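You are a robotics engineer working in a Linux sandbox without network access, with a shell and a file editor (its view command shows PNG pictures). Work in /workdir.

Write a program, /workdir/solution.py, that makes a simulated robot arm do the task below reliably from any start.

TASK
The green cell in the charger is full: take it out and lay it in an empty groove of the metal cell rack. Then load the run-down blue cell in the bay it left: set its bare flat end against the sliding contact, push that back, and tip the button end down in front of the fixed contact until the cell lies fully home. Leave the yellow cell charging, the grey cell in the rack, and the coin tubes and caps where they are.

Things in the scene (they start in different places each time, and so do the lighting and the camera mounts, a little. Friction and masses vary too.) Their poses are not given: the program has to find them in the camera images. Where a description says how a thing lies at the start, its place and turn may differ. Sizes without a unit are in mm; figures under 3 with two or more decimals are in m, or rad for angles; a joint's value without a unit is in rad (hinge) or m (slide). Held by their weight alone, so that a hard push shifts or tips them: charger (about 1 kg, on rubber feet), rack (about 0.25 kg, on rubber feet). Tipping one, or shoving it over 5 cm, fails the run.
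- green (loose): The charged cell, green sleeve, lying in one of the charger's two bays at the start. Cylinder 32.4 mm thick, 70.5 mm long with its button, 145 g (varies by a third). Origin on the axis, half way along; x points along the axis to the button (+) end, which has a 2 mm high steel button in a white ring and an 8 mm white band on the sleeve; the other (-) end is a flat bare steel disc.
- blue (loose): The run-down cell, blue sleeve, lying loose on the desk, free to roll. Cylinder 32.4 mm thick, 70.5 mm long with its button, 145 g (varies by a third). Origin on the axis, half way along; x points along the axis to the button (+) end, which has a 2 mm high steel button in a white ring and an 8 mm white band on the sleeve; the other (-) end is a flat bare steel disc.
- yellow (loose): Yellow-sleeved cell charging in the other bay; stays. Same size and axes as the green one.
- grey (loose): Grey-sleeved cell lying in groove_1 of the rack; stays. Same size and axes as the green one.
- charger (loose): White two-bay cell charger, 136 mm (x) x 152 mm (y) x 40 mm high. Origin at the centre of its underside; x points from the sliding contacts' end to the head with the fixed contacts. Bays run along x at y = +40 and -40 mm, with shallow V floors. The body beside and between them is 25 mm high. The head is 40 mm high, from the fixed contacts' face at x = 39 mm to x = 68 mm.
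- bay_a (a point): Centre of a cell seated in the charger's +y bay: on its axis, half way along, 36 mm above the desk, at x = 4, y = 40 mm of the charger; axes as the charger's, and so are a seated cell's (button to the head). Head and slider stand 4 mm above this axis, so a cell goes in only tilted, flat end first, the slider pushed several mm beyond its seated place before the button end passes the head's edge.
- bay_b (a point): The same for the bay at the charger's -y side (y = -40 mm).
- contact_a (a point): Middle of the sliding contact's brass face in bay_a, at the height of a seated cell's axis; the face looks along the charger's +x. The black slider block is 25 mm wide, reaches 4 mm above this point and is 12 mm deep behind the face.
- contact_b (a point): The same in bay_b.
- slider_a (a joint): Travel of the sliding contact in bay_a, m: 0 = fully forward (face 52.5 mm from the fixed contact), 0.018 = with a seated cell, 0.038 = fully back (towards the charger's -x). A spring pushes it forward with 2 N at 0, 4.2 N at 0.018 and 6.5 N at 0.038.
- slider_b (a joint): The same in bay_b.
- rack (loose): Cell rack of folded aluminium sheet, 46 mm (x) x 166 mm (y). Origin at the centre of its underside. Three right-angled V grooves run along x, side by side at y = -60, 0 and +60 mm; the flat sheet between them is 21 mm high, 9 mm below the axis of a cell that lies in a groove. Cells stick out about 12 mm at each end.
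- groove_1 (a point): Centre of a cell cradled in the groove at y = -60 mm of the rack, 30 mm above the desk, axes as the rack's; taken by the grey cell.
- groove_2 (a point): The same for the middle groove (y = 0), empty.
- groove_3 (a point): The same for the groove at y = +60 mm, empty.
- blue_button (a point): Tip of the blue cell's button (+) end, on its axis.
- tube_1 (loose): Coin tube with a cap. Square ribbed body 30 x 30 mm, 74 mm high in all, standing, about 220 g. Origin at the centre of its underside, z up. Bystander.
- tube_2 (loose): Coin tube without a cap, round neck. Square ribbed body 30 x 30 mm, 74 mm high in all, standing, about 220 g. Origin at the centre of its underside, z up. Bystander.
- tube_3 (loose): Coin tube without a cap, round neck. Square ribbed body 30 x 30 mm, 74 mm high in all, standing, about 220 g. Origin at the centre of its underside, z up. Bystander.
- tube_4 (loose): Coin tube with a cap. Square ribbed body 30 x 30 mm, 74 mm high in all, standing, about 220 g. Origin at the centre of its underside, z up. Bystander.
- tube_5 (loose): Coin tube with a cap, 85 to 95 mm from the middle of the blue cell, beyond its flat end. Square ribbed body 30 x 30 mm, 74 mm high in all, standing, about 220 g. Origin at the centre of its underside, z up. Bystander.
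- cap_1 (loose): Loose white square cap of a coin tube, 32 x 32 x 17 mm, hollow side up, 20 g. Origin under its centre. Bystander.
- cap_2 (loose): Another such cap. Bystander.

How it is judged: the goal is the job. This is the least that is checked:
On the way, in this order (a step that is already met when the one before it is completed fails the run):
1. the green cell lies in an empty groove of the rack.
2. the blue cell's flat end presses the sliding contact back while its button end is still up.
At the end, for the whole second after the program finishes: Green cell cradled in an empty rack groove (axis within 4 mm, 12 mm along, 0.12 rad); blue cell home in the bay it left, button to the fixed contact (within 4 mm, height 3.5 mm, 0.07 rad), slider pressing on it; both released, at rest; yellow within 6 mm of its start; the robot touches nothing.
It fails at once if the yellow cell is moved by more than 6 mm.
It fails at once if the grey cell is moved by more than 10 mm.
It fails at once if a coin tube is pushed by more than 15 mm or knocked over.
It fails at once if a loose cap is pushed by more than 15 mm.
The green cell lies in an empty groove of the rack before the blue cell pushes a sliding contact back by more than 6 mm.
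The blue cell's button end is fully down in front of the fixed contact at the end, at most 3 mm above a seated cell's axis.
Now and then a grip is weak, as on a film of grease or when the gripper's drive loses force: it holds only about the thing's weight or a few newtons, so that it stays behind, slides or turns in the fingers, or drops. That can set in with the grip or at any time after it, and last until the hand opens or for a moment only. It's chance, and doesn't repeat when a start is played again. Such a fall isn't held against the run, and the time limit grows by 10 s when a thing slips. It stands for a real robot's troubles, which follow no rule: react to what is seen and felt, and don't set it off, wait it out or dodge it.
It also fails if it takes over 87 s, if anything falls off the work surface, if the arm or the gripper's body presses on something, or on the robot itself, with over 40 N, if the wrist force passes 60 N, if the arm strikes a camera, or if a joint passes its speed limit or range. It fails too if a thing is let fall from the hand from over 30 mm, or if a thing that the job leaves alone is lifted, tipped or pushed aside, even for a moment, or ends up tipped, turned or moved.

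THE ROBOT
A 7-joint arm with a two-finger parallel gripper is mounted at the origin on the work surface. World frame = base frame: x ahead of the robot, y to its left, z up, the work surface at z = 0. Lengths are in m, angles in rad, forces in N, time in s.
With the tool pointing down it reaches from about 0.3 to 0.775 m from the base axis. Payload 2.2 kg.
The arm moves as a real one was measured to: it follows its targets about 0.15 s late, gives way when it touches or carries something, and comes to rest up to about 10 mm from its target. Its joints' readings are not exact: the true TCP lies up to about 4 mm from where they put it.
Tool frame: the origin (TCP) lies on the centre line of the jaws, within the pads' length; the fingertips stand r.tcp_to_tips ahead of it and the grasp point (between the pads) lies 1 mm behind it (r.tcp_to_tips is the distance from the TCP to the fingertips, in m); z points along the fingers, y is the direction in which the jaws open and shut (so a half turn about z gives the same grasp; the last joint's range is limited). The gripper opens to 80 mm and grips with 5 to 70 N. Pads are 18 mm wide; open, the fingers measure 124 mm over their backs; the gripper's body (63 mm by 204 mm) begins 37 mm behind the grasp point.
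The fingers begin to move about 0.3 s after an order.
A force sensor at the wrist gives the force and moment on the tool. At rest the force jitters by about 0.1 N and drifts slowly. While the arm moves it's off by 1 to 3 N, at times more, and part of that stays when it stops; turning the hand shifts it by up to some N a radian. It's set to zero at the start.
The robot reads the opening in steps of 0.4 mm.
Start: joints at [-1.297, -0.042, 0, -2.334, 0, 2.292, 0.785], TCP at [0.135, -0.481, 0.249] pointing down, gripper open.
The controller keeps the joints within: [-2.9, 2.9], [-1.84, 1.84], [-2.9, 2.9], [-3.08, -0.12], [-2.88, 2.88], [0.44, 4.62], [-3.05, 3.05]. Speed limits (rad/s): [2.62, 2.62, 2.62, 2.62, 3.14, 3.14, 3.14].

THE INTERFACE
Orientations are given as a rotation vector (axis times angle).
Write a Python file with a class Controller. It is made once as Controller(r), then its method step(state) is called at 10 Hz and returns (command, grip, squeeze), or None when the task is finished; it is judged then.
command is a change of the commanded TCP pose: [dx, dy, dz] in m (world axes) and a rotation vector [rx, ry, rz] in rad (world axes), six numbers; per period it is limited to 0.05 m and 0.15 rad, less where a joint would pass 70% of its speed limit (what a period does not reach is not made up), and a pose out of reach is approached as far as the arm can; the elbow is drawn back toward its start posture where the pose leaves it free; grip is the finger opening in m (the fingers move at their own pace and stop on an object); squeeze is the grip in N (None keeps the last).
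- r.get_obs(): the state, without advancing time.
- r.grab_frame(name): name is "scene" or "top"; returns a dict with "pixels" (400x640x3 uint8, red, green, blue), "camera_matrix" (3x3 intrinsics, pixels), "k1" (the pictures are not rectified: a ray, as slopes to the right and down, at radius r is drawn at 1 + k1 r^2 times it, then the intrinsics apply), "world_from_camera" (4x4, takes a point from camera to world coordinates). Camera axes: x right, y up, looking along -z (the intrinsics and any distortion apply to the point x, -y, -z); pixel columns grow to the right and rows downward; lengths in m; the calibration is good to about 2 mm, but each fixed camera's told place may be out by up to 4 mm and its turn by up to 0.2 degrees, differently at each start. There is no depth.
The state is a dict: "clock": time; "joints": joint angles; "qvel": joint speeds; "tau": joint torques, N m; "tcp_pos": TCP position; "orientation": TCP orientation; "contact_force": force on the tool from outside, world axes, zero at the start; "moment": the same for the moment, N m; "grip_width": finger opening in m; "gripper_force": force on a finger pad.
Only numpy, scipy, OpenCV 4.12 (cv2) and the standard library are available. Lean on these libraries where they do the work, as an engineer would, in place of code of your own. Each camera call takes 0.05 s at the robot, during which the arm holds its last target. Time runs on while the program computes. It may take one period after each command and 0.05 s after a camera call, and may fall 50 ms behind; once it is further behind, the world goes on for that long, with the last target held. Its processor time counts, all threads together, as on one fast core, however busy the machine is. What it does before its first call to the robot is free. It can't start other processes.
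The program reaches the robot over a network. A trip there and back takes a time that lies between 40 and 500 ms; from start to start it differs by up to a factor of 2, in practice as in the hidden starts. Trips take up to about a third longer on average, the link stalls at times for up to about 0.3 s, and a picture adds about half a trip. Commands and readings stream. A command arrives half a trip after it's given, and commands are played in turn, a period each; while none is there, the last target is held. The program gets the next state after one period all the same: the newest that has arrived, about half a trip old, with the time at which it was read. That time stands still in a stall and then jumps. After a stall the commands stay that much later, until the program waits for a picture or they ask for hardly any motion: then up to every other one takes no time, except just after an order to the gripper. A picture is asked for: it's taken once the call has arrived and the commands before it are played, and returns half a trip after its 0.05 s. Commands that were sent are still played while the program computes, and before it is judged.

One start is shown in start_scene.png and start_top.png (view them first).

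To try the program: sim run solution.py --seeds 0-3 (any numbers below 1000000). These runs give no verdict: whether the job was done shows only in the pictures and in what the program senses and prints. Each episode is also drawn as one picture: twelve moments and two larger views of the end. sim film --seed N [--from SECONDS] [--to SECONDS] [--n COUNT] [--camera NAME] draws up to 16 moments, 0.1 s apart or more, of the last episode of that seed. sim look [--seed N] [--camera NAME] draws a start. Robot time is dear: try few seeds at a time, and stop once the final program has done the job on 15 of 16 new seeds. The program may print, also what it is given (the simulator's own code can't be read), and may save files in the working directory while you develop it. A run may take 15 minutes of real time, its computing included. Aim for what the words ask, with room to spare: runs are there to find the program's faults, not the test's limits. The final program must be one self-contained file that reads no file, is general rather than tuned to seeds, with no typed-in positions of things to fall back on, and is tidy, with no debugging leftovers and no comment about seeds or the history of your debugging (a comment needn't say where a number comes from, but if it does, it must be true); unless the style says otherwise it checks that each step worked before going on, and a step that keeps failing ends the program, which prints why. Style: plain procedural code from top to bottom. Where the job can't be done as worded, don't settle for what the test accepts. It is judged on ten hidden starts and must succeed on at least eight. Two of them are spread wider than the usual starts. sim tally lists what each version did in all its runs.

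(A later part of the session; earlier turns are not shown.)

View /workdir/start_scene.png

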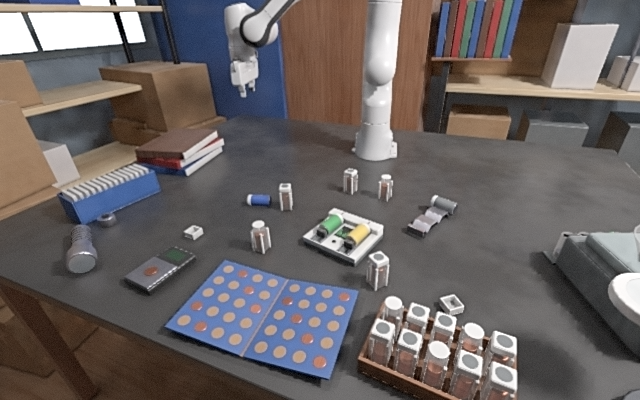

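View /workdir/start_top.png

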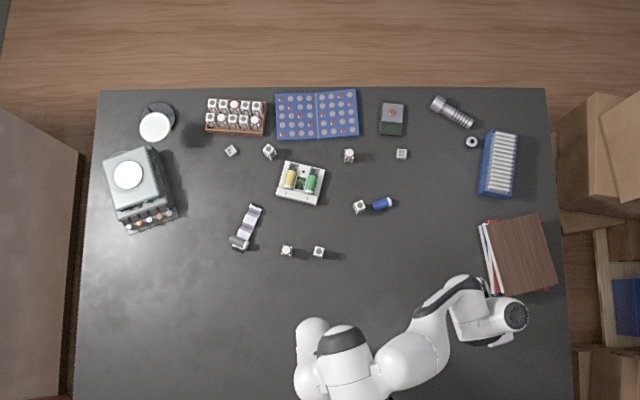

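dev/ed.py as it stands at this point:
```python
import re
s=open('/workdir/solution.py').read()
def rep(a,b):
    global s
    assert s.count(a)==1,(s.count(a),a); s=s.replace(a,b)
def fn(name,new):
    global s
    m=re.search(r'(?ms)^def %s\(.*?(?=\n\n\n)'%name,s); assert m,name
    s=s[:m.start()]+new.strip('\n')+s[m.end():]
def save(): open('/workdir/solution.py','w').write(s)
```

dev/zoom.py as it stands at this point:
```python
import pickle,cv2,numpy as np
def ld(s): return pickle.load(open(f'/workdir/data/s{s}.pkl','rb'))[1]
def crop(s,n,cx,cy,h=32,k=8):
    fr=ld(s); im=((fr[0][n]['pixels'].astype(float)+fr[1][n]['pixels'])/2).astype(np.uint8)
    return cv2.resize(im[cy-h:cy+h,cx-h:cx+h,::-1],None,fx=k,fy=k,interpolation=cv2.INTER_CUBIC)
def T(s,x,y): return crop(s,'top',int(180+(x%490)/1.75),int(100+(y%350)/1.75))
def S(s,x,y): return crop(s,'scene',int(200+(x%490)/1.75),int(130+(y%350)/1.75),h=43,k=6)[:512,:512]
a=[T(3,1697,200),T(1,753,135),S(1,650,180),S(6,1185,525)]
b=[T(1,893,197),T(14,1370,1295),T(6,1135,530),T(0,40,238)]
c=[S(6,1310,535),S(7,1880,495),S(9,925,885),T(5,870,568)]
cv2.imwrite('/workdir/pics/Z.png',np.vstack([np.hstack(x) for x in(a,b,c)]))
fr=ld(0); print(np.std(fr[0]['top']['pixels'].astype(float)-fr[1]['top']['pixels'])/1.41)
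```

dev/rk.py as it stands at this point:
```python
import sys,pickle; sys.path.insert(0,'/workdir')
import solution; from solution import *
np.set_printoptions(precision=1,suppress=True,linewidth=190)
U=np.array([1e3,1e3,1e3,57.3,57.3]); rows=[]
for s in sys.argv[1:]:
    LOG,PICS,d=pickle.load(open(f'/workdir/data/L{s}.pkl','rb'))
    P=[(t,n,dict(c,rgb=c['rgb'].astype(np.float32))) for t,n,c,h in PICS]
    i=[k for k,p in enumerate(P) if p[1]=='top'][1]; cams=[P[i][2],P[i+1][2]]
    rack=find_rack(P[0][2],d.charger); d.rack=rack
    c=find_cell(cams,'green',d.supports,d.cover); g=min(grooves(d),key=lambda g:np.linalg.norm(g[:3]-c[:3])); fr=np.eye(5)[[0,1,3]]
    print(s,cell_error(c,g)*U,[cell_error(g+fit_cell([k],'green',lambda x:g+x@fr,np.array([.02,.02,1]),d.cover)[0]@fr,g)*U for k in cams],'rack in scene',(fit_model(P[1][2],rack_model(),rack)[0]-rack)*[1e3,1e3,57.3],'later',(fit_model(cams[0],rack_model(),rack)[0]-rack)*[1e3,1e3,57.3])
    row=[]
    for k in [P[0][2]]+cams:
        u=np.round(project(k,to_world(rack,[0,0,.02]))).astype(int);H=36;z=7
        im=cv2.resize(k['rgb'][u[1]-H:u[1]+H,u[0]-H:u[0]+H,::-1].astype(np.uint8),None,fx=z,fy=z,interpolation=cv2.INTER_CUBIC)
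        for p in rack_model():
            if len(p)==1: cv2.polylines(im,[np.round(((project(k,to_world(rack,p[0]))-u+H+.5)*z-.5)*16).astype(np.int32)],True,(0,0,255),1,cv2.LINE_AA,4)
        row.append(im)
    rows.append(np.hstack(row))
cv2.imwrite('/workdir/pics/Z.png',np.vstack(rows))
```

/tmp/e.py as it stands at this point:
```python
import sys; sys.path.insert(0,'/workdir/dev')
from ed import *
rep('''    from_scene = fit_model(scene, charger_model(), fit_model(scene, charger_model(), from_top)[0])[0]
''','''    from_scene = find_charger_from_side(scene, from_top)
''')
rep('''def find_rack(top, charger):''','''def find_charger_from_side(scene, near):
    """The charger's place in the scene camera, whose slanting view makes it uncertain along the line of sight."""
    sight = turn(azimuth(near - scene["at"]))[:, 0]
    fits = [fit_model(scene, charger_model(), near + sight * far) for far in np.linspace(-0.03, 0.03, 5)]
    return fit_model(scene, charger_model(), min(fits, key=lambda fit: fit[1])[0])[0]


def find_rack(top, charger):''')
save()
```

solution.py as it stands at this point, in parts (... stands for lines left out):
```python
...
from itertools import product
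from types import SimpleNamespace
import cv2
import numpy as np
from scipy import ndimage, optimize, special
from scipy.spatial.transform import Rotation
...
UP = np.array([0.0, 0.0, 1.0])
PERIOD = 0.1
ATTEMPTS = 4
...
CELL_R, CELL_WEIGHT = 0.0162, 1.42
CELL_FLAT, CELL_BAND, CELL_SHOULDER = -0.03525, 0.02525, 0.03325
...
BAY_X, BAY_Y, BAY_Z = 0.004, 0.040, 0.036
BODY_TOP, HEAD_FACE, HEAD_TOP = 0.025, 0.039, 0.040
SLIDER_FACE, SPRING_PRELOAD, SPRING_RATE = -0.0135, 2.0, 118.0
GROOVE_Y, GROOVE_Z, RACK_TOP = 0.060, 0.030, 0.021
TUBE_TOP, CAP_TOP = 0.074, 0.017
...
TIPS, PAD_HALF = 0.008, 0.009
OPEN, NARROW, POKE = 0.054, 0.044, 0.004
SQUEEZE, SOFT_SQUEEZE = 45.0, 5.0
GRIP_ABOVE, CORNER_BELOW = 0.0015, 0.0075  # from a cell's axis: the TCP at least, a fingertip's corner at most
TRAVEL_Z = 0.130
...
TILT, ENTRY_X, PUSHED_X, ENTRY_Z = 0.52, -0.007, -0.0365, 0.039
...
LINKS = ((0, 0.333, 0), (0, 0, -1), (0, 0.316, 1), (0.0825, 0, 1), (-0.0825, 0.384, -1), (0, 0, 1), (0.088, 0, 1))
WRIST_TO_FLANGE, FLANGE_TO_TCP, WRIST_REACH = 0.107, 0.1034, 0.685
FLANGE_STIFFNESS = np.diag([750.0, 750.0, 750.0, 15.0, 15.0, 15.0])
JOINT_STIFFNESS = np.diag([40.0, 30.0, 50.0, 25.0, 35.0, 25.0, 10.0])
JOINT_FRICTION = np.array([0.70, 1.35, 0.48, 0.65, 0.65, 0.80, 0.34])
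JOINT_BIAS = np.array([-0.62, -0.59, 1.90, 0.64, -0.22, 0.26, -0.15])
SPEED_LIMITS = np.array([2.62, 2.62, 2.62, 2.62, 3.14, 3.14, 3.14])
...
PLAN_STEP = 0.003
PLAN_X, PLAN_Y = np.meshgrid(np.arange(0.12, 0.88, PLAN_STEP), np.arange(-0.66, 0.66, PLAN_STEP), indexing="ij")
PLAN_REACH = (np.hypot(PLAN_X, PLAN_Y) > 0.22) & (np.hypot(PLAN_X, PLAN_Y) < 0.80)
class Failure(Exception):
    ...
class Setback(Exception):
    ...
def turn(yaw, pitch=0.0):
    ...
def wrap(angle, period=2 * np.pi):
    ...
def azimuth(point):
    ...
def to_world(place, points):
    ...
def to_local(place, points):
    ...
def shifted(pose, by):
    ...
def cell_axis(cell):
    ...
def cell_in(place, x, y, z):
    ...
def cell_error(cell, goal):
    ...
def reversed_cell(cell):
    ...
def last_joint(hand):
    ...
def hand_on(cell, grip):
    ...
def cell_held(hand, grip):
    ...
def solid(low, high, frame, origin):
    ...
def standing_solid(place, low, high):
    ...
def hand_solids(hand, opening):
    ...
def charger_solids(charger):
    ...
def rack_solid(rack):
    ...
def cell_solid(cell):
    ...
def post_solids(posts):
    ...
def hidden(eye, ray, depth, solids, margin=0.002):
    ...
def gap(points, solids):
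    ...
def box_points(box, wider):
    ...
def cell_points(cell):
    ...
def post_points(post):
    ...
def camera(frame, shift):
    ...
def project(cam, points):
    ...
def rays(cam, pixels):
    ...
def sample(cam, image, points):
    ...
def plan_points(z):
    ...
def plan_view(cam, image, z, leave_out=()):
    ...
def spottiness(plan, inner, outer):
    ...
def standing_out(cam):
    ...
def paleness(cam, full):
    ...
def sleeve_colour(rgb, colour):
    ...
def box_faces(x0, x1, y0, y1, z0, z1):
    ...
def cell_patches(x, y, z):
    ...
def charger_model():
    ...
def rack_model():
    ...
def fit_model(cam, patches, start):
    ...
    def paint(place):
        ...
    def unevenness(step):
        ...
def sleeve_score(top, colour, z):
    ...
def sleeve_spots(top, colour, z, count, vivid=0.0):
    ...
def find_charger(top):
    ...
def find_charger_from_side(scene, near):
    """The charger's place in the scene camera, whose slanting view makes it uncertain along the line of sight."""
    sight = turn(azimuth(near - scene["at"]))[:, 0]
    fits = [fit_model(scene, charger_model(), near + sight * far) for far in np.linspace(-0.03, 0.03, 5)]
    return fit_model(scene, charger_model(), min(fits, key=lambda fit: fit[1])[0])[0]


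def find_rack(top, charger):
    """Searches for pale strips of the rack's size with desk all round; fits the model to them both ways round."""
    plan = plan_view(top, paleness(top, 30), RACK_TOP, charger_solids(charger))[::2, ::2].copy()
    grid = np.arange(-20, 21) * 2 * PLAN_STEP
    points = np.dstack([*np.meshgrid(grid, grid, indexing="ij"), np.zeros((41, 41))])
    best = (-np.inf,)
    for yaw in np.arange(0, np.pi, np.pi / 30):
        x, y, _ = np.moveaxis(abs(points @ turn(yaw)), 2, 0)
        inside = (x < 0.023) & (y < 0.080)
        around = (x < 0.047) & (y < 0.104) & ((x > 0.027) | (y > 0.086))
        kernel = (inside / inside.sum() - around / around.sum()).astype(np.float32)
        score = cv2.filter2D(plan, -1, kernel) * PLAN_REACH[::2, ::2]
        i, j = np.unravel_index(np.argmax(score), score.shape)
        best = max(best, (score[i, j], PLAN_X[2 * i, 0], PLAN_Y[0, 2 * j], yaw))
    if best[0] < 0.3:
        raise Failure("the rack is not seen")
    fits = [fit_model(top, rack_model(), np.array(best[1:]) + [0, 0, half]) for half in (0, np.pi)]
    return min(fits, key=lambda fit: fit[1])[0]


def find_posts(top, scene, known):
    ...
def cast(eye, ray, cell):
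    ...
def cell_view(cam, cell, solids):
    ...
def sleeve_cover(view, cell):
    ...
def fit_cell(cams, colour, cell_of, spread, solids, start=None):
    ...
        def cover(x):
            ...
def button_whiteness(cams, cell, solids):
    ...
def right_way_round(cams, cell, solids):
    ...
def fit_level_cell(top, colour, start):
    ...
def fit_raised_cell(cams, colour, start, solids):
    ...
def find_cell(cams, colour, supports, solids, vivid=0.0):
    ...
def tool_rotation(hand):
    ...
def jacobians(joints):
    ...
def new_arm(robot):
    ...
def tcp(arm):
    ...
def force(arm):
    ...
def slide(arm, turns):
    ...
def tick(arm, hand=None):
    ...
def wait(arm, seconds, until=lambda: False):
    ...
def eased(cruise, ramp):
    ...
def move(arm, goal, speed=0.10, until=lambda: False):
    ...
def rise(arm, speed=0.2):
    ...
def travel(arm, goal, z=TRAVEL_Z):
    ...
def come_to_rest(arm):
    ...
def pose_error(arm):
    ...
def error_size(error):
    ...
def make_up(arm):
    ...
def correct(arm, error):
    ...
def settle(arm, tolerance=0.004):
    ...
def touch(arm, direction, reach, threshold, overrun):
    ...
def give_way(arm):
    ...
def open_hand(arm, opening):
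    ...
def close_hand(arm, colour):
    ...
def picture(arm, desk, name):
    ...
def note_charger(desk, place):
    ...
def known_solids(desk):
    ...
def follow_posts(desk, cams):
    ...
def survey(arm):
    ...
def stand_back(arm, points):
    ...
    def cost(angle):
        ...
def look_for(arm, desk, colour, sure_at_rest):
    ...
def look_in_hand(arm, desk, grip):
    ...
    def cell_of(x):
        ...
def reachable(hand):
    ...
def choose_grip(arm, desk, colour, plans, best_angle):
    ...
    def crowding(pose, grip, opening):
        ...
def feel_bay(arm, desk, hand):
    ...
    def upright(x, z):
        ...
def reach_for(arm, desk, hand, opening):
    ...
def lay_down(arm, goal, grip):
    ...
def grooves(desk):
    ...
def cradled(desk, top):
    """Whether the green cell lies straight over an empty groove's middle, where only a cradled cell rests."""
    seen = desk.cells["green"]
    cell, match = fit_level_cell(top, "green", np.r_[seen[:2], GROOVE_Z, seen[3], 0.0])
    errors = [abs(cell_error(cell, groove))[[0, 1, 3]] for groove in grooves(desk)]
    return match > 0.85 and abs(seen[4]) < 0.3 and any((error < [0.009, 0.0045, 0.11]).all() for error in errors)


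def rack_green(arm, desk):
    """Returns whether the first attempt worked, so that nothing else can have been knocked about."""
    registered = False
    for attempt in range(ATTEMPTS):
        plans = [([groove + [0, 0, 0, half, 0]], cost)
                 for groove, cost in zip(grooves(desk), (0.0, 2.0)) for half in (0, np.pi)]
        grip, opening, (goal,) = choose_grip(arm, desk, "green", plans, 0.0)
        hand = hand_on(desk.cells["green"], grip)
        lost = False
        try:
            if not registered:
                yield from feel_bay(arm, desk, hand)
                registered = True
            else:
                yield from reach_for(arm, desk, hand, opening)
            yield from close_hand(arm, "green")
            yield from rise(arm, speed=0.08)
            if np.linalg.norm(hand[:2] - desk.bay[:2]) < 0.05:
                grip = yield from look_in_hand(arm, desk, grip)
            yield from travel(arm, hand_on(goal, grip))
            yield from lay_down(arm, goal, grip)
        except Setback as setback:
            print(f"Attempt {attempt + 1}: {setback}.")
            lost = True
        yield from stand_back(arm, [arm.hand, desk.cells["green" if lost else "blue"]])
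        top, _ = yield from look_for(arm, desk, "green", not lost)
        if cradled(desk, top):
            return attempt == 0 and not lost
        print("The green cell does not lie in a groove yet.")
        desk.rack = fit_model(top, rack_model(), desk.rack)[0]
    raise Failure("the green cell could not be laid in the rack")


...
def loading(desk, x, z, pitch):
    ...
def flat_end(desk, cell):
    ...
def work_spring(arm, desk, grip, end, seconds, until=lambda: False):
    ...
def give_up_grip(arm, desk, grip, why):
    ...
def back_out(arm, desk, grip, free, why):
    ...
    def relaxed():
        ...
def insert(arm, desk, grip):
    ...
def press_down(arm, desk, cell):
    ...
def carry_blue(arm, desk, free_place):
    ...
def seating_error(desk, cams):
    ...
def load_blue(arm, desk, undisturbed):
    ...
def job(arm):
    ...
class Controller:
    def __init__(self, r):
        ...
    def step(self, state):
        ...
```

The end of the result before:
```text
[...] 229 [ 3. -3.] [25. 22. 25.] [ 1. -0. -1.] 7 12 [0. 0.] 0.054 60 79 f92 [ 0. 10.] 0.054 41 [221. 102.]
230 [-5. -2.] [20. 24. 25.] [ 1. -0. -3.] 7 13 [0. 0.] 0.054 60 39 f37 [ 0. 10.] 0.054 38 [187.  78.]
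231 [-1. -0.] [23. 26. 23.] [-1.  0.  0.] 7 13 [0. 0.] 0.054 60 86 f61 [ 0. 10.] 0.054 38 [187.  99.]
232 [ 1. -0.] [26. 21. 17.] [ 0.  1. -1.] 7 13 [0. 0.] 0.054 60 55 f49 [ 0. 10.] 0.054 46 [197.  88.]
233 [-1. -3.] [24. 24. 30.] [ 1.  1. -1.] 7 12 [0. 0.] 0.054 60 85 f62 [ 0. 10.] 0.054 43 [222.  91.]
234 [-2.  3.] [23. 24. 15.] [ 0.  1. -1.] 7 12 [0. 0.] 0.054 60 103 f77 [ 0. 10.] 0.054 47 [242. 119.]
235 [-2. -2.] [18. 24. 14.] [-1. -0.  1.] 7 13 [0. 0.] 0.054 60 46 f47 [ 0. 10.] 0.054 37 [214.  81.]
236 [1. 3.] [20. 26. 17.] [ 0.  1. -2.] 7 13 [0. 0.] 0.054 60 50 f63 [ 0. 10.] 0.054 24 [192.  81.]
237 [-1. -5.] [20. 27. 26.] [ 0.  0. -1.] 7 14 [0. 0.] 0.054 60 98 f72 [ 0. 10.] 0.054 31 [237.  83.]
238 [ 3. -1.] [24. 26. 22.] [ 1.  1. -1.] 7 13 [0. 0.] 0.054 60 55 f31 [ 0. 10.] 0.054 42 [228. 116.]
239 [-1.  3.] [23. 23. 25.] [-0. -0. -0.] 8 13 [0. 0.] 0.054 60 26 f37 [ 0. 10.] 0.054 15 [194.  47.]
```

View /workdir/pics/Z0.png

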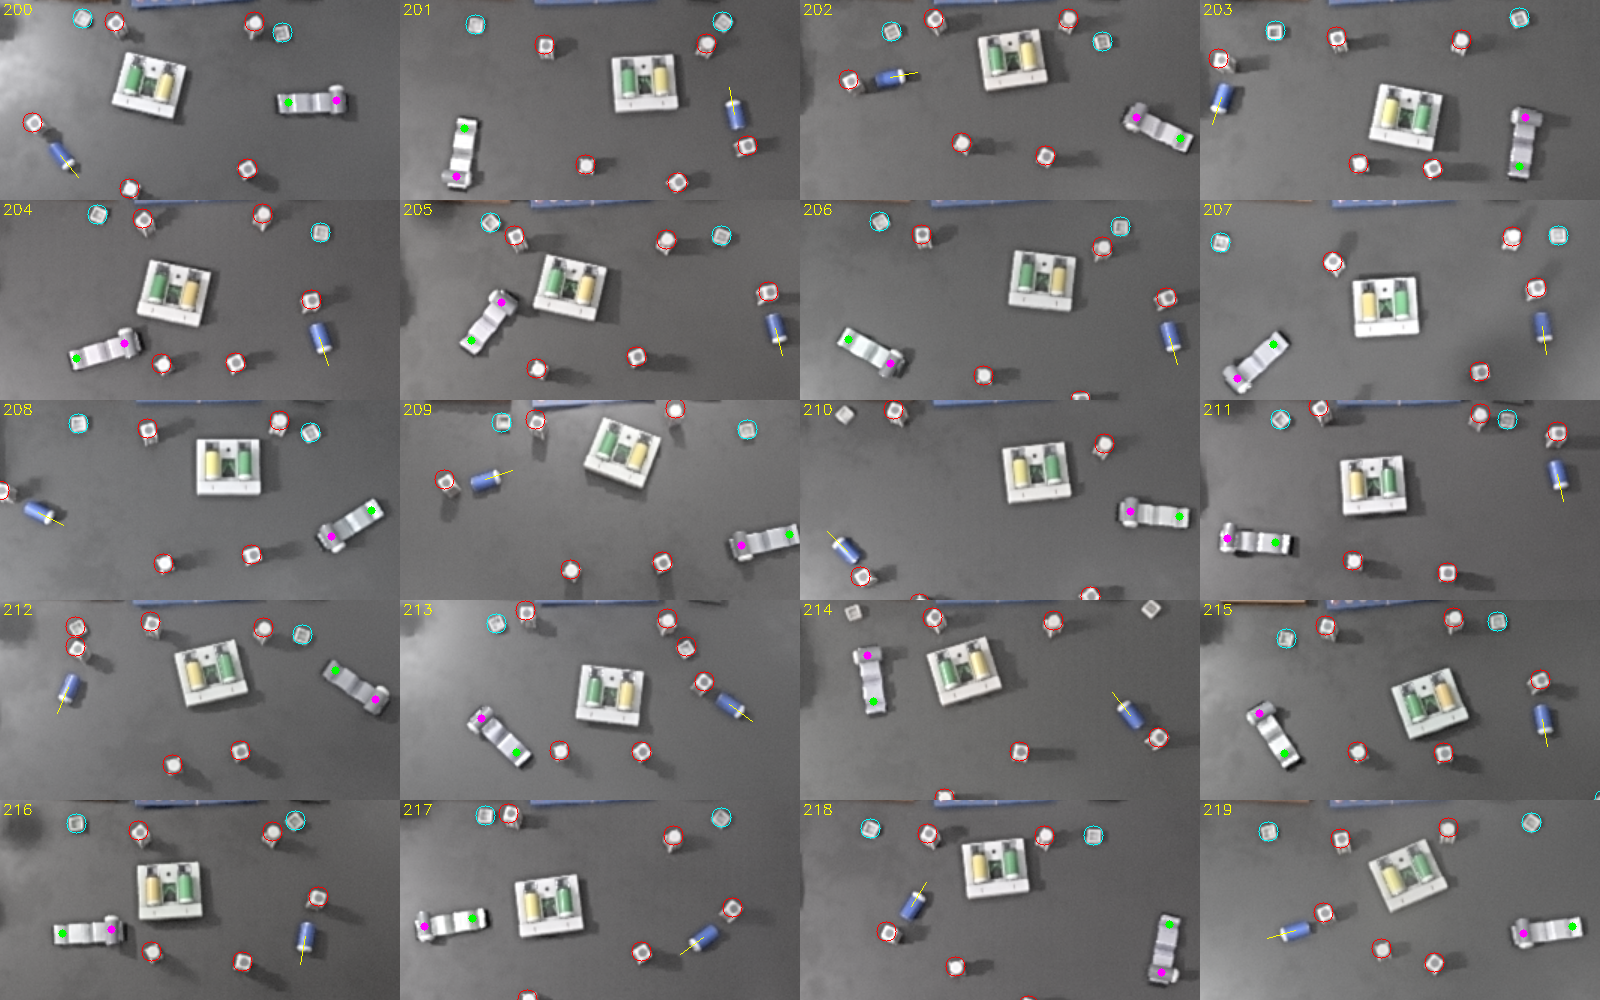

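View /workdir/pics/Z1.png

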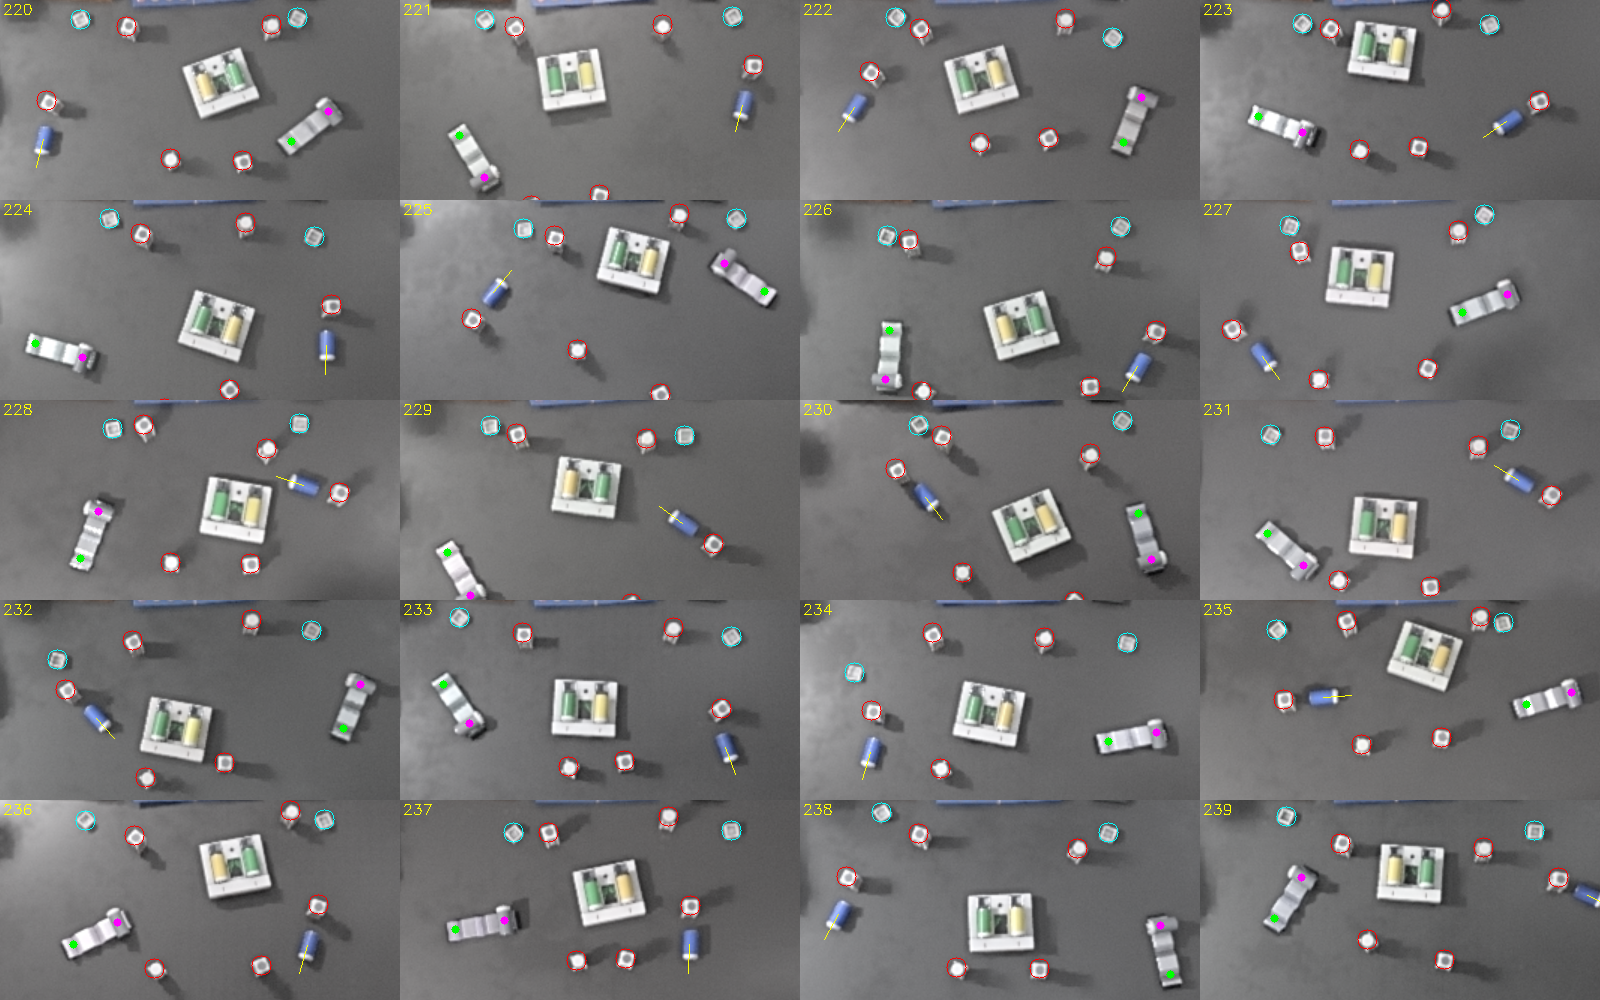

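```bash
cd /workdir && cat > dev/rk.py <<'E'
import sys,pickle,time; sys.path.insert(0,'/workdir')
from solution import *
np.set_printoptions(precision=1,suppress=True,linewidth=190)
ims=[];M=rack_model();U=np.array([1e3,1e3,57.3])
for s in list(range(200,240))+list(range(16)):
    o,fr=pickle.load(open(f'/workdir/data/s{s}.pkl','rb')); top=camera(fr[0]['top'],np.zeros(3))
    ch=find_charger(top)[0]; t=time.process_time(); r=find_rack(top,ch); t=time.process_time()-t
    R=turn(r[2]); fits=[fit_model(top,M,r+R@[0,k,0]) for k in np.arange(-.018,.019,.006)]
    b,u=min(fits,key=lambda f:f[1]); b,u=fit_model(top,M,b); u0=fit_model(top,M,r)[1]
    e=(b-r)@R*U
    if abs(e[:2]).max()>1.5 or u0>.28: print(s,e,'%.2f %.2f'%(u0,u),np.array([f[1] for f in fits])*100,'%.2f'%t)
    if (abs(e[:2]).max()>2.5 or u0>.28) and len(ims)<12:
        z=6;w=30;c=project(top,np.r_[r[:2],.02]).astype(int)
        im=cv2.resize(top['rgb'][c[1]-w:c[1]+w,c[0]-w:c[0]+w],None,fx=z,fy=z,interpolation=cv2.INTER_CUBIC).clip(0,255).astype(np.uint8)
        for pl,col in ((r,(255,0,0)),(b,(0,255,255))):
            for face in box_faces(-.023,.023,-.083,.083,0,.021)[-1:]+box_faces(-.035,.035,-.076,-.044,0,.03)[-1:]:
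                cv2.polylines(im,[((project(top,to_world(pl,face))-c+w+.5)*z).astype(np.int32)],True,col,1)
        cv2.putText(im,str(s),(2,14),0,.5,(255,255,0)); ims.append(im)
while len(ims)%4 or not ims: ims.append(np.zeros((360,360,3),np.uint8))
cv2.imwrite('/workdir/pics/Z.png',np.vstack([np.hstack(ims[i:i+4]) for i in range(0,len(ims),4)])[...,::-1])
E
python3 dev/rk.py
```

View /workdir/pics/Z.png

```text
206 [ 0.5 -6.6  0.2] 0.22 0.21 [20.9 21.1 21.5 22.1 25.7 19.  30. ] 0.65
211 [ 0.  -0.4 -0. ] 0.44 0.45 [44.4 44.  45.4 44.4 42.2 45.1 44.8] 0.59
213 [ 0.2  0.  -0.1] 0.33 0.33 [31.6 34.7 34.3 33.2 31.9 34.8 34.8] 0.70
215 [0.  0.  0.1] 0.33 0.33 [31.8 35.1 34.5 33.2 32.3 33.6 33.3] 0.62
217 [ 0.4 -0.2 -0. ] 0.38 0.38 [55.3 36.2 39.5 37.6 35.5 34.  33.1] 0.59
223 [-0.1  7.2  0.7] 0.32 0.35 [29.1 29.8 31.  32.3 33.  33.3 28.7] 0.58
233 [-0.1 -0.1  0.1] 0.30 0.30 [38.6 30.4 29.9 29.8 30.1 30.1 27.5] 0.59
239 [-0.2 -1.6 -0. ] 0.25 0.25 [25.1 24.5 24.5 24.9 25.8 26.9 26.3] 0.71
5 [0.1 0.1 0.1] 0.29 0.29 [50.9 30.4 29.9 28.9 28.1 27.9 28.3] 0.74
9 [ 0.2 -0.1  0.2] 0.29 0.29 [28.3 28.1 28.5 29.3 30.3 29.6 25.8] 0.74
10 [-0.2  0.  -0. ] 0.29 0.29 [30.5 31.1 30.  28.6 27.4 26.6 26.6] 0.58
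```

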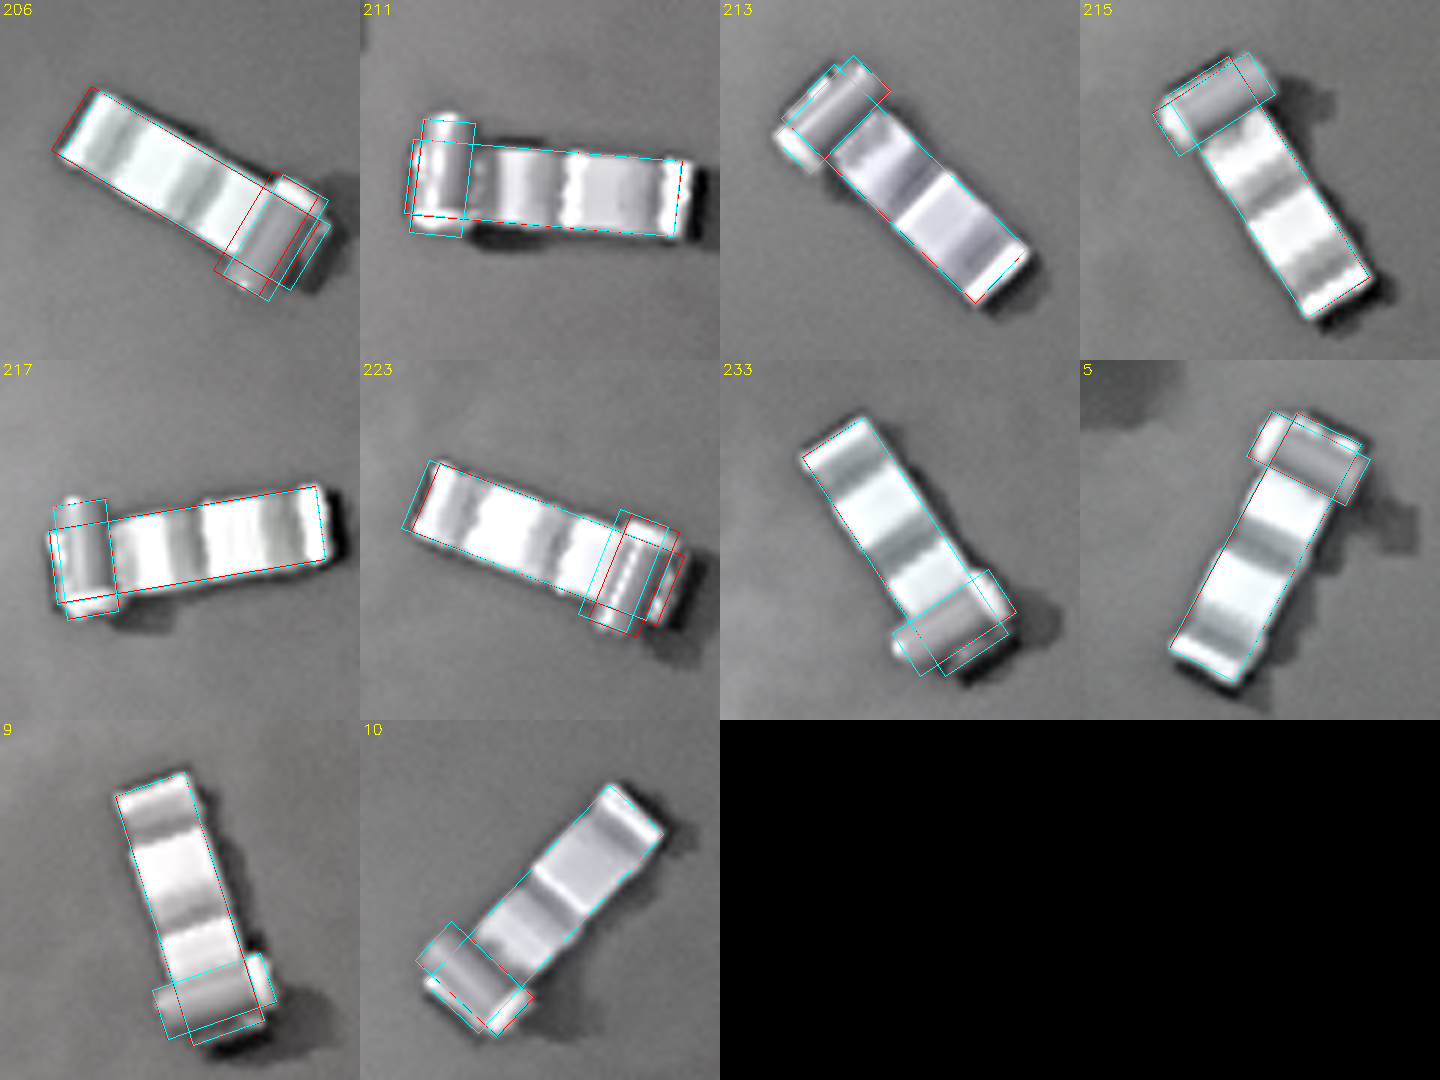

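```bash
cd /workdir && cat > dev/rk2.py <<'E'
import sys,pickle,time; sys.path.insert(0,'/workdir')
from solution import *
np.set_printoptions(precision=1,suppress=True,linewidth=190)
ims=[];M=rack_model();U=np.array([1e3,1e3,57.3])
def noshadow(top):
    grey=top['rgb'].mean(2); so=standing_out(top)
    return dict(top,rgb=top['rgb']+np.maximum(-so,0)[...,None])
tot=np.zeros(2)
for s in list(range(200,240))+list(range(16)):
    o,fr=pickle.load(open(f'/workdir/data/s{s}.pkl','rb')); top=camera(fr[0]['top'],np.zeros(3))
    ch=find_charger(top)[0]; r=find_rack(top,ch); R=turn(r[2]); t2=noshadow(top)
    ks=np.arange(-.012,.013,.004)
    A=np.array([((fit_model(top,M,r+R@[0,k,0])[0]-r)@R*U)[1] for k in ks]); F=[fit_model(t2,M,r+R@[0,k,0]) for k in ks]
    B=np.array([((f[0]-r)@R*U)[1] for f in F]); tot+=A.std(),B.std()
    flip=fit_model(t2,M,r+[0,0,np.pi])[1]; flip0=fit_model(top,M,r+[0,0,np.pi])[1]
    print(s,A,B,'%.2f %.2f | %.2f %.2f'%(F[3][1],flip,fit_model(top,M,r)[1],flip0))
print(tot)
E
python3 dev/rk2.py
```

```text
200 [-0.4 -0.3 -0.6 -0.9 -0.2 -0.   7.4] [-0.3 -0.1 -0.  -0.1 -0.3  7.1  7.2] 0.16 0.31 | 0.19 0.33
201 [-0.2 -0.1 -0.   0.  -0.1  0.6  0.1] [-0.2 -0.2  0.1 -0.1  0.1  0.  -0.2] 0.13 0.23 | 0.23 0.31
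202 [-0.1 -0.1  0.2  0.1  0.1  9.   9.7] [-0.  -0.  -0.1  0.  -0.   6.3 -0.1] 0.12 0.24 | 0.16 0.29
203 [ 0.2  0.1 -0.  -0.   0.1 -0.   0.2] [0.2 0.6 0.4 0.3 0.5 0.4 0.5] 0.13 0.32 | 0.18 0.35
204 [ 0.1 -0.1  0.1  0.1  0.1  0.2  7.2] [0.3 0.2 0.2 0.1 0.1 0.1 6.8] 0.14 0.26 | 0.23 0.36
205 [0.1 0.1 0.2 0.2 0.1 0.1 0.1] [ 1.3  1.3  1.2 -0.   1.2  0.1  1.3] 0.12 0.27 | 0.21 0.36
206 [-6.5 -6.2 -6.6 -7.1 -7.3 -7.  -7.1] [-6.8 -7.2 -6.9 -6.9 -0.4 -6.5 -7.1] 0.12 0.22 | 0.22 0.32
207 [ 0.  -0.1 -0.2  0.  -0.7 -0.1 -0.9] [-0.4 -0.3 -0.6 -0.4 -0.1 -0.4 -0. ] 0.12 0.26 | 0.20 0.34
208 [-0.  -0.1  0.2  0.  -0.1 -0.1 -0.1] [-0.1  0.2  0.2  0.   0.   0.4 -0.1] 0.14 0.36 | 0.18 0.40
209 [-0.3 -0.   0.1 -0.2 -0.2 -0.3 -0.1] [-0.2 -0.3 -0.2 -0.3 -0.3 -0.4 -0.1] 0.11 0.30 | 0.15 0.35
210 [-0.1 -0.  -0.3 -0.5 -0.3 -0.2 -0. ] [-0.5 -0.4 -0.5 -0.4 -0.4 -0.5 -0.4] 0.12 0.29 | 0.14 0.32
211 [-0.4 -0.4 -0.6 -0.5 -0.4 -0.  15.7] [-0.1 -0.3 -0.3 -0.1 -0.3 -0.5 11.2] 0.33 0.39 | 0.44 0.51
212 [-0.   0.   0.   0.1  0.5 -0.1 -0.2] [0.5 0.6 0.6 1.1 0.4 0.7 0.8] 0.15 0.35 | 0.20 0.40
213 [-0.  -0.   0.  -0.  -0.  11.6 11.6] [ 0.  -0.1 -0.   0.   0.  10.4 10.3] 0.23 0.36 | 0.33 0.42
214 [ 0.1  0.4 -0.  -0.4 -0.   0.1  0.1] [0.1 0.3 0.3 0.2 0.4 0.2 0.2] 0.11 0.31 | 0.18 0.36
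215 [-0.1 -0.1 -0.   0.  -0.   9.7 10.7] [ 0.4 -0.2  0.2  0.2 -0.3  8.2  9. ] 0.18 0.28 | 0.33 0.34
216 [ 0.1 -0.   0.  -0.2 -0.1 -0.1  0. ] [ 0.   0.  -0.2  0.1 -0.1 -0.1 -0.1] 0.13 0.26 | 0.23 0.35
217 [-0.   0.  -0.1  0.   0.1  0.1  0. ] [-0.1  0.  -0.1 -0.  -0.  -0.1 -0.1] 0.23 0.29 | 0.38 0.41
218 [ 0.4  0.5  0.5  0.2  0.4  0.4 -0.1] [ 0.2 -0.1 -0.1  0.2 -0.1 -0.2 -0.1] 0.12 0.32 | 0.15 0.36
219 [-0.2 -0.2  0.2 -0.2  0.3  0.2 -0.2] [ 0.   0.  -0.3  0.1  0.3  0.1  0.3] 0.11 0.28 | 0.13 0.30
220 [ 0.2 -0.1  0.3 -0.4 -0.   0.   0. ] [ 0.1 -0.1 -0.   0.3  0.1  0.1  0.1] 0.10 0.28 | 0.14 0.32
221 [-0.2  0.  -0.1 -0.  -0.   0.4 -0.3] [0.5 0.4 0.4 0.4 0.6 0.5 0.5] 0.12 0.20 | 0.19 0.28
222 [ 0.   0.1  0.1  0.1  0.1 -0.   0.2] [-0.1  0.2  0.1  0.1  0.5 -0.1  0.4] 0.12 0.26 | 0.15 0.30
223 [-0.2 -8.3 -0.8 -0.2 -0.5  7.5  7.7] [-0.2 -0.3 -0.1  0.1 -0.3  0.1 -0.6] 0.19 0.23 | 0.32 0.37
224 [ 0.1  0.1  0.1 -0.   0.1  0.1  7.8] [ 0.1  0.1  0.1  0.  -0.1  0.1 -0. ] 0.15 0.22 | 0.23 0.30
225 [ 0.  -0.3 -0.4 -0.2  0.1  9.7  9.5] [-0.5  0.1 -0.4 -0.4  0.2 -0.3  0.1] 0.17 0.24 | 0.23 0.30
226 [ 0.   0.   0.1  0.1  0.  -0.   0.1] [-0.  -0.  -0.  -0.1  0.  -0.1 -0. ] 0.13 0.25 | 0.19 0.32
227 [0.2 0.9 1.  0.1 1.  0.9 0.1] [0.3 0.8 1.  0.8 0.8 1.1 0.8] 0.10 0.28 | 0.14 0.33
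228 [ 0.   0.1  0.1 -0.1  0.1  0.  -0. ] [0.6 0.6 0.7 0.5 0.5 0.4 0.5] 0.16 0.34 | 0.20 0.38
229 [-1.  -1.1 -0.8  0.2 -0.3  7.3  6.8] [ 0.1 -0.  -0.2 -1.3  0.2  4.7  0. ] 0.14 0.19 | 0.25 0.32
230 [ 0.1  0.3  0.3 -0.2 -0.2  6.9  0.2] [0.4 0.4 0.3 0.2 0.4 6.1 7. ] 0.17 0.31 | 0.25 0.41
231 [-0.5 -0.1 -0.3 -0.5  0.2 -0.5  0.2] [-0.6 -0.6 -0.4 -0.4  0.3 -0.6  4.5] 0.16 0.26 | 0.23 0.34
232 [ 0.  -0.   0.1 -0.1  0.1 -0.  -0. ] [-0.2 -0.1 -0.5 -0.2 -0.1 -0.2 -0.2] 0.12 0.29 | 0.17 0.33
233 [ 0.6 -0.2  0.1 -0.3 -0.2  0.2 -0.2] [-0.1  0.7  0.3  0.3  0.3  0.   0.6] 0.16 0.24 | 0.30 0.36
234 [-0.  -0.2 -0.   0.   0.   0.1 -0.3] [0.1 0.1 0.  0.2 0.2 0.2 0.4] 0.10 0.26 | 0.15 0.30
235 [ 0.2  0.2  0.1  0.   0.1  0.3 14.5] [-0.2  0.3  0.   0.1  0.1 13.6 14.1] 0.13 0.33 | 0.14 0.34
236 [-0.5 -0.3  0.1  0.1 -0.2 -0.4 -0.3] [-0.3 -0.2 -0.2 -0.2 -0.4 -0.2 -0.2] 0.09 0.25 | 0.18 0.33
237 [-0.1 -0.2 -0.  -0.   0.2  0.1  6.4] [0.2 0.1 0.2 0.4 0.3 0.5 0.2] 0.15 0.34 | 0.26 0.43
238 [-0.  -0.2  0.   0.  -0.1  9.9  9.7] [-0.1  0.2  0.1 -0.2 -0.4 -0.6  0. ] 0.18 0.28 | 0.22 0.33
239 [-1.2  0.  -0.9 -0.   0.1 -1.1 -1.3] [0.1 0.1 0.3 0.1 0.3 0.2 0.2] 0.12 0.32 | 0.25 0.42
0 [-0.8 -0.2 -0.5 -0.4 -0.3 -0.6 -0.6] [-0.8 -0.8 -1.  -1.  -0.9 -1.  -1. ] 0.14 0.23 | 0.26 0.32
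1 [ 0.2  0.1  0.2  0.1  0.3 -0.5  0. ] [0.  0.2 0.2 0.4 0.2 0.3 0.5] 0.19 0.33 | 0.27 0.40
2 [-0.   0.2 -0.2 -0.2  0.   0.   0. ] [-0.   0.  -0.1 -0.1  0.1  0.  -0.5] 0.11 0.37 | 0.17 0.41
3 [-0.  -0.1  0.1 -0.2  0.   0.  -0.1] [ 0.2  0.4  0.3  0.1  0.2  0.7 -0. ] 0.13 0.28 | 0.19 0.33
4 [-0.1 -0.1 -0.1 -0.2 -0.1 -0.2 -0.1] [-0.  -0.  -0.1 -0.2 -0.  -0.2  0. ] 0.13 0.28 | 0.17 0.34
5 [ 0.2  0.3  0.   0.3  0.1 -0.   0.2] [ 0.1 -0.1  0.  -0.  -0.1 -0.1  0.2] 0.15 0.28 | 0.29 0.40
6 [0.9 0.8 1.  1.  0.8 0.8 0.9] [2.3 2.2 1.  1.2 2.2 1.2 1.9] 0.12 0.30 | 0.16 0.33
7 [-0.2  0.   0.3 -0.2  0.4  6.4 -0.3] [2.3 2.1 1.  2.1 3.5 5.  0.8] 0.15 0.26 | 0.26 0.36
8 [0.7 0.5 0.4 0.5 0.9 0.8 0.5] [2.1 1.8 1.9 1.7 2.3 1.6 2.4] 0.15 0.29 | 0.27 0.40
9 [ 0.3 -0.3  0.1 -0.1  0.3 -0.2 -0. ] [-0.1  0.2  0.3  0.  -0.1 -0.3  0.1] 0.14 0.22 | 0.29 0.38
10 [ 0.   0.   0.1  0.1 -0.1 -0.1 -0. ] [ 0.  -0.2 -0.4 -0.1 -0.1  0.   0.1] 0.20 0.33 | 0.29 0.39
11 [-0.2 -0.2 -0.2 -0.   0.   9.9 10.5] [-0.1 -0.3 -0.2 -0.1 -0.5  0.1 -0. ] 0.16 0.33 | 0.22 0.39
12 [ 0.1 -0.2 -0.1  0.  -0.5 -0.4 -0.1] [ 0.  -0.2  0.1 -0.5  0.2  0.1  0.1] 0.13 0.28 | 0.20 0.36
13 [-0.1 -0.1  0.   0.2 -0.  10.1  9.9] [-0.  -0.2 -0.1  0.  -0.1 -0.  -0.2] 0.14 0.25 | 0.18 0.32
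14 [-0.1 -0.1 -0.2 -0.2 -0.2 -0.1 11.3] [-0.  -0.2 -0.  -0.2 -0.3 -0.2 -0.1] 0.22 0.38 | 0.23 0.40
15 [ 0.2  0.1  0.1 -0.1 -0.   0.1  0.2] [0.2 0.4 0.  0.2 0.1 0.2 0.7] 0.12 0.33 | 0.16 0.35
[76.9 43.6]
```

```bash
cd /workdir && cp solution.py /tmp/old_solution.py && cat > /tmp/e.py <<'E'
import sys; sys.path.insert(0,'/workdir/dev')
from ed import *
rep('''def find_rack(top, charger):
    """Searches for pale strips of the rack's size with desk all round; fits the model to them both ways round."""''','''def fit_rack(top, starts):
    """The rack's place near one of the starts. Its stripes repeat and its shadow can pass for one of them,
    so shadows are filled in and the model is tried at several places along its length."""
    top = dict(top, rgb=top["rgb"] - np.minimum(standing_out(top), 0)[..., None])
    fits = [fit_model(top, rack_model(), start + turn(start[2])[:, 1] * y) for start in starts for y in (-0.009, 0.0)]
    return fit_model(top, rack_model(), min(fits, key=lambda fit: fit[1])[0])[0]


def find_rack(top, charger):
    """Searches for pale strips of the rack's size with desk all round; fits the model to them both ways round."""''')
rep('''    fits = [fit_model(top, rack_model(), np.array(best[1:]) + [0, 0, half]) for half in (0, np.pi)]
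    return min(fits, key=lambda fit: fit[1])[0]
''','''    return fit_rack(top, [np.array(best[1:]) + [0, 0, half] for half in (0, np.pi)])
''')
rep('desk.rack = fit_model(top, rack_model(), desk.rack)[0]','desk.rack = fit_rack(top, [desk.rack])')
rep('(error < [0.009, 0.0045, 0.11])','(error < [0.009, 0.007, 0.11])')
save()
E
python3 /tmp/e.py; cat > dev/rk3.py <<'E'
import sys,pickle,time; sys.path[:0]=['/workdir','/tmp']
from solution import *
import solution as S, old_solution as O
np.set_printoptions(precision=1,suppress=True,linewidth=190)
U=np.array([1e3,1e3,57.3]); fr0=S.fit_rack; st=[]
def spy(top,starts): st[:]=starts; return fr0(top,starts)
S.fit_rack=spy
for s in list(range(200,240))+list(range(16)):
    o,fr=pickle.load(open(f'/workdir/data/s{s}.pkl','rb')); top=camera(fr[0]['top'],np.zeros(3))
    ch=find_charger(top)[0]; r0=O.find_rack(top,ch); t=time.process_time(); r=find_rack(top,ch); t=time.process_time()-t
    R=turn(r[2]); d=lambda a:np.r_[((a-r)@R)[:2],wrap(a[2]-r[2])]*U
    pert=[d(fr0(top,[x+R@[0,k,0] for x in st])) for k in (-.006,.006)]
    print(s,d(r0),'coarse',d(st[0])[:2],*pert,'%.2f'%t)
E
python3 dev/rk3.py
```

```text
200 [ 0.   0.1 -0. ] coarse [-2.1  2.7] [ 0.1 -0.1  0. ] [-0.1 -0.2  0.1] 0.81
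201 [-0.4  0.1 -0.2] coarse [3.6 2.5] [ 0.1 -0.   0.1] [-0.  -0.1  0.1] 0.81
202 [ 0.5 -0.   0.7] coarse [1.7 3.9] [ 0.  -0.1  0.1] [ 0.2 -0.1 -0. ] 0.85
203 [ 0.  -0.2  0.1] coarse [0.4 1.6] [-0.   0.1 -0.1] [ 0.   0.  -0.1] 0.83
204 [0.  0.  0.1] coarse [2.2 0.2] [-0.   0.2  0.1] [ 0.1  0.3 -0.1] 0.81
205 [0.3 0.  0.3] coarse [-0.5 -0.4] [0.3 1.3 0.1] [0.2 0.  0.2] 0.88
206 [-0.3  7.1 -0.2] coarse [ 1.4 11.8] [-0.1  0.2  0.2] [0.1 0.5 0.2] 0.85
207 [0.4 0.3 0.3] coarse [-0.7  6.1] [ 0.2 -0.1  0.4] [ 0.3 -0.1  0.3] 0.85
208 [-0.1  0.  -0. ] coarse [ 1.9 -0.5] [0.2 0.1 0.2] [-0.1 -0.  -0. ] 0.86
209 [0.1 0.3 0.2] coarse [ 1.4 -1.7] [-0.1  0.1  0. ] [-0.  -0.   0.2] 0.88
210 [0.1 0.7 0.1] coarse [-0. -1.] [-0.1  0.1 -0.1] [-0.1  0.2  0.1] 0.88
211 [0.7 0.3 0.5] coarse [2.7 5.1] [ 0.1 -0.1 -0.1] [   1.5    0.7 -177.8] 0.98
212 [-0.1 -0.7  0.5] coarse [1.3 3.3] [-0.  -0.2 -0.2] [0.1 0.1 0. ] 1.00
213 [-0.2 -0.1  0.2] coarse [1.3 1.6] [ 0.1 -0.2 -0.1] [-0.  -0.1 -0.1] 0.92
214 [ 0.1 -0.2  0.2] coarse [ 0.6 -3.6] [-0.1  0.1 -0.1] [-0.1  0.1  0. ] 1.00
215 [0.1 0.1 0.5] coarse [-0.9  0.4] [-0.   0.3  0.3] [0.4 0.3 0.2] 1.06
216 [ 0.2  0.2 -0.1] coarse [ 0.8 -0.4] [ 0.  -0.8 -0.1] [-0.1  0.1 -0.3] 0.98
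217 [-0.2  0.   0.1] coarse [2.5 5.7] [ 0.2 -0.1  0.1] [ 0.1 -0.1  0.2] 0.99
218 [-0.1  0.2  0.1] coarse [-0.2  0.5] [-0.2 -0.1  0.1] [-0.1 -0.   0.1] 0.94
219 [0.1 0.3 0.2] coarse [-0.4 -2. ] [-0.1  0.7  0.2] [0.  0.1 0. ] 0.79
220 [ 0.3 -0.7  0.1] coarse [-1.2 -3.9] [ 0.  -0.6 -0.2] [-0.  -0.4 -0.3] 0.70
221 [ 0.3 -0.5  0.6] coarse [-0.6  2. ] [ 0.4 -1.1  0.2] [ 0.  -0.2  0. ] 0.80
222 [ 0.2 -0.5  0. ] coarse [-0.8 -0.7] [ 0.1 -0.6 -0.2] [ 0.1 -0.4 -0.5] 0.73
223 [-0.  -0.1 -0. ] coarse [-0.6 -1.8] [-0.1 -0.2  0. ] [-0.2 -0.5  0.6] 0.80
224 [-0.  -0.   0.2] coarse [ 0.6 -5.4] [-0.1  0.1  0.1] [-0.   0.1  0. ] 0.76
225 [-0.2 -0.1 -0.1] coarse [-0.2  1.2] [ 0.2 -0.1 -0.1] [-0.1  0.2  0. ] 0.78
226 [ 0.1 -0.  -0.1] coarse [-0.   0.9] [-0.2 -0.  -0.2] [-0.1 -0.2  0. ] 0.66
227 [-0.  -0.2 -0. ] coarse [1.8 2.9] [-0.   0.9 -0.2] [0.2 0.6 0. ] 0.75
228 [-0.1 -0.7  0.3] coarse [0.1 4.3] [ 0.1 -0.1  0. ] [-0.2  0.2  0.2] 0.77
229 [-0.   0.  -0.4] coarse [1.8 0.5] [ 0.3 -0.7  0.5] [-0.3  0.1 -0.1] 0.77
230 [ 0.7 -0.4  0.3] coarse [0.5 2.2] [ 0.1  0.1 -0.2] [ 0.  -0.2 -0. ] 0.78
231 [-0.   0.3  0.1] coarse [0.4 5.1] [0.1 0.2 0.2] [ 0.1 -0.2  0.6] 0.81
232 [0.3 0.  0.2] coarse [0.4 5. ] [ 0.2 -0.1  0. ] [-0.  -0.3  0.2] 0.75
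233 [-0.1 -0.5 -0.7] coarse [3.2 8.3] [-0.7 -0.4 -0.6] [-0.1 -0.1 -0.3] 0.82
234 [-0.  -0.2  0. ] coarse [2.  1.6] [-0.1  0.2 -0.1] [-0.1 -0.2 -0.2] 0.88
235 [ 0.1 -0.3  0.3] coarse [-1.4  2.4] [ 0.3 -0.1  0.7] [-0.  -0.  -0.1] 0.77
236 [ 0.1  0.2 -0. ] coarse [1.  0.3] [-0.  -0.1  0.2] [0.1 0.3 0. ] 0.96
237 [-0.  -0.1  0. ] coarse [-1.6  8.7] [ 0.   0.1 -0.1] [ 0.1  0.2 -0. ] 0.77
238 [0.1 0.4 0.3] coarse [-1.5  0.8] [0.2 0.2 0.1] [0.2 0.3 0.1] 0.75
239 [-0.2 -0.2 -0.1] coarse [-1.   0.2] [-0.  -0.2 -0.2] [-0.   0.  -0.1] 0.74
0 [-0.1  1.1 -0.3] coarse [0.9 1.9] [-0.3  0.2  0.1] [-0.  -0.1  0.3] 0.72
1 [ 0.1 -0.2 -0.3] coarse [-0.7  3.6] [ 0.  -0.1 -0.2] [-0.1 -0.  -0.1] 0.72
2 [-0.1  0.   0.2] coarse [-2.8  1.7] [0.2 0.1 0.2] [-0.  -0.   0.1] 0.75
3 [-0.  -0.4  0.1] coarse [ 2.1 -1.5] [-0.1 -0.1 -0.4] [-0.1 -0.3 -0.3] 0.78
4 [ 0.   0.  -0.1] coarse [ 1.8 -2.7] [-0.4 -0.  -0.7] [-0.5 -0.  -0.5] 0.81
5 [-0.3 -0.2  0.1] coarse [-2.7 -1.3] [-0.4 -0.1  0. ] [-0.6 -0.2 -0.4] 0.80
6 [ 0.2 -1.2  0.1] coarse [ 1.7 -2.6] [ 0.2 -0.1 -0. ] [ 0.3 -0.1 -0.2] 0.77
7 [ 0.2 -1.3  0.8] coarse [1.  4.1] [ 0.1 -0.  -0.1] [-0.1 -0.5  0.2] 0.99
8 [ 0.4 -2.   0.7] coarse [-0.8  2.5] [0.  0.3 0.3] [ 0.3 -0.3  0.3] 0.82
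9 [ 0.1 -0.1 -0.3] coarse [-0.   4.4] [ 0.1 -0.1 -0.1] [-0.  -0.  -0.1] 0.82
10 [0.3 0.1 0.1] coarse [ 0.3 -0.6] [ 0.  -0.7 -0.5] [ 0.3  0.1 -0.2] 0.75
11 [ 0.1 -0.1  0. ] coarse [2.  0.1] [-0.4 -0.7 -0.4] [ 0.  -0.1 -0. ] 0.80
12 [0.3 0.1 0.5] coarse [0.2 2.1] [-0.2  0.   0.1] [-0.   0.1  0.1] 0.77
13 [-0.   0.   0.2] coarse [ 1.6 -2.3] [-0.1 -0.2 -0.1] [-0.3  0.1 -0. ] 0.77
14 [0.  0.1 0.1] coarse [-1.7 -3.3] [-0.2 -0.2  0.1] [-0.2 -0.   0. ] 0.78
15 [-0.1 -0.1 -0.1] coarse [-0.6 -1.5] [-0.2  0.  -0.1] [-0.2 -0.   0.2] 0.78
```

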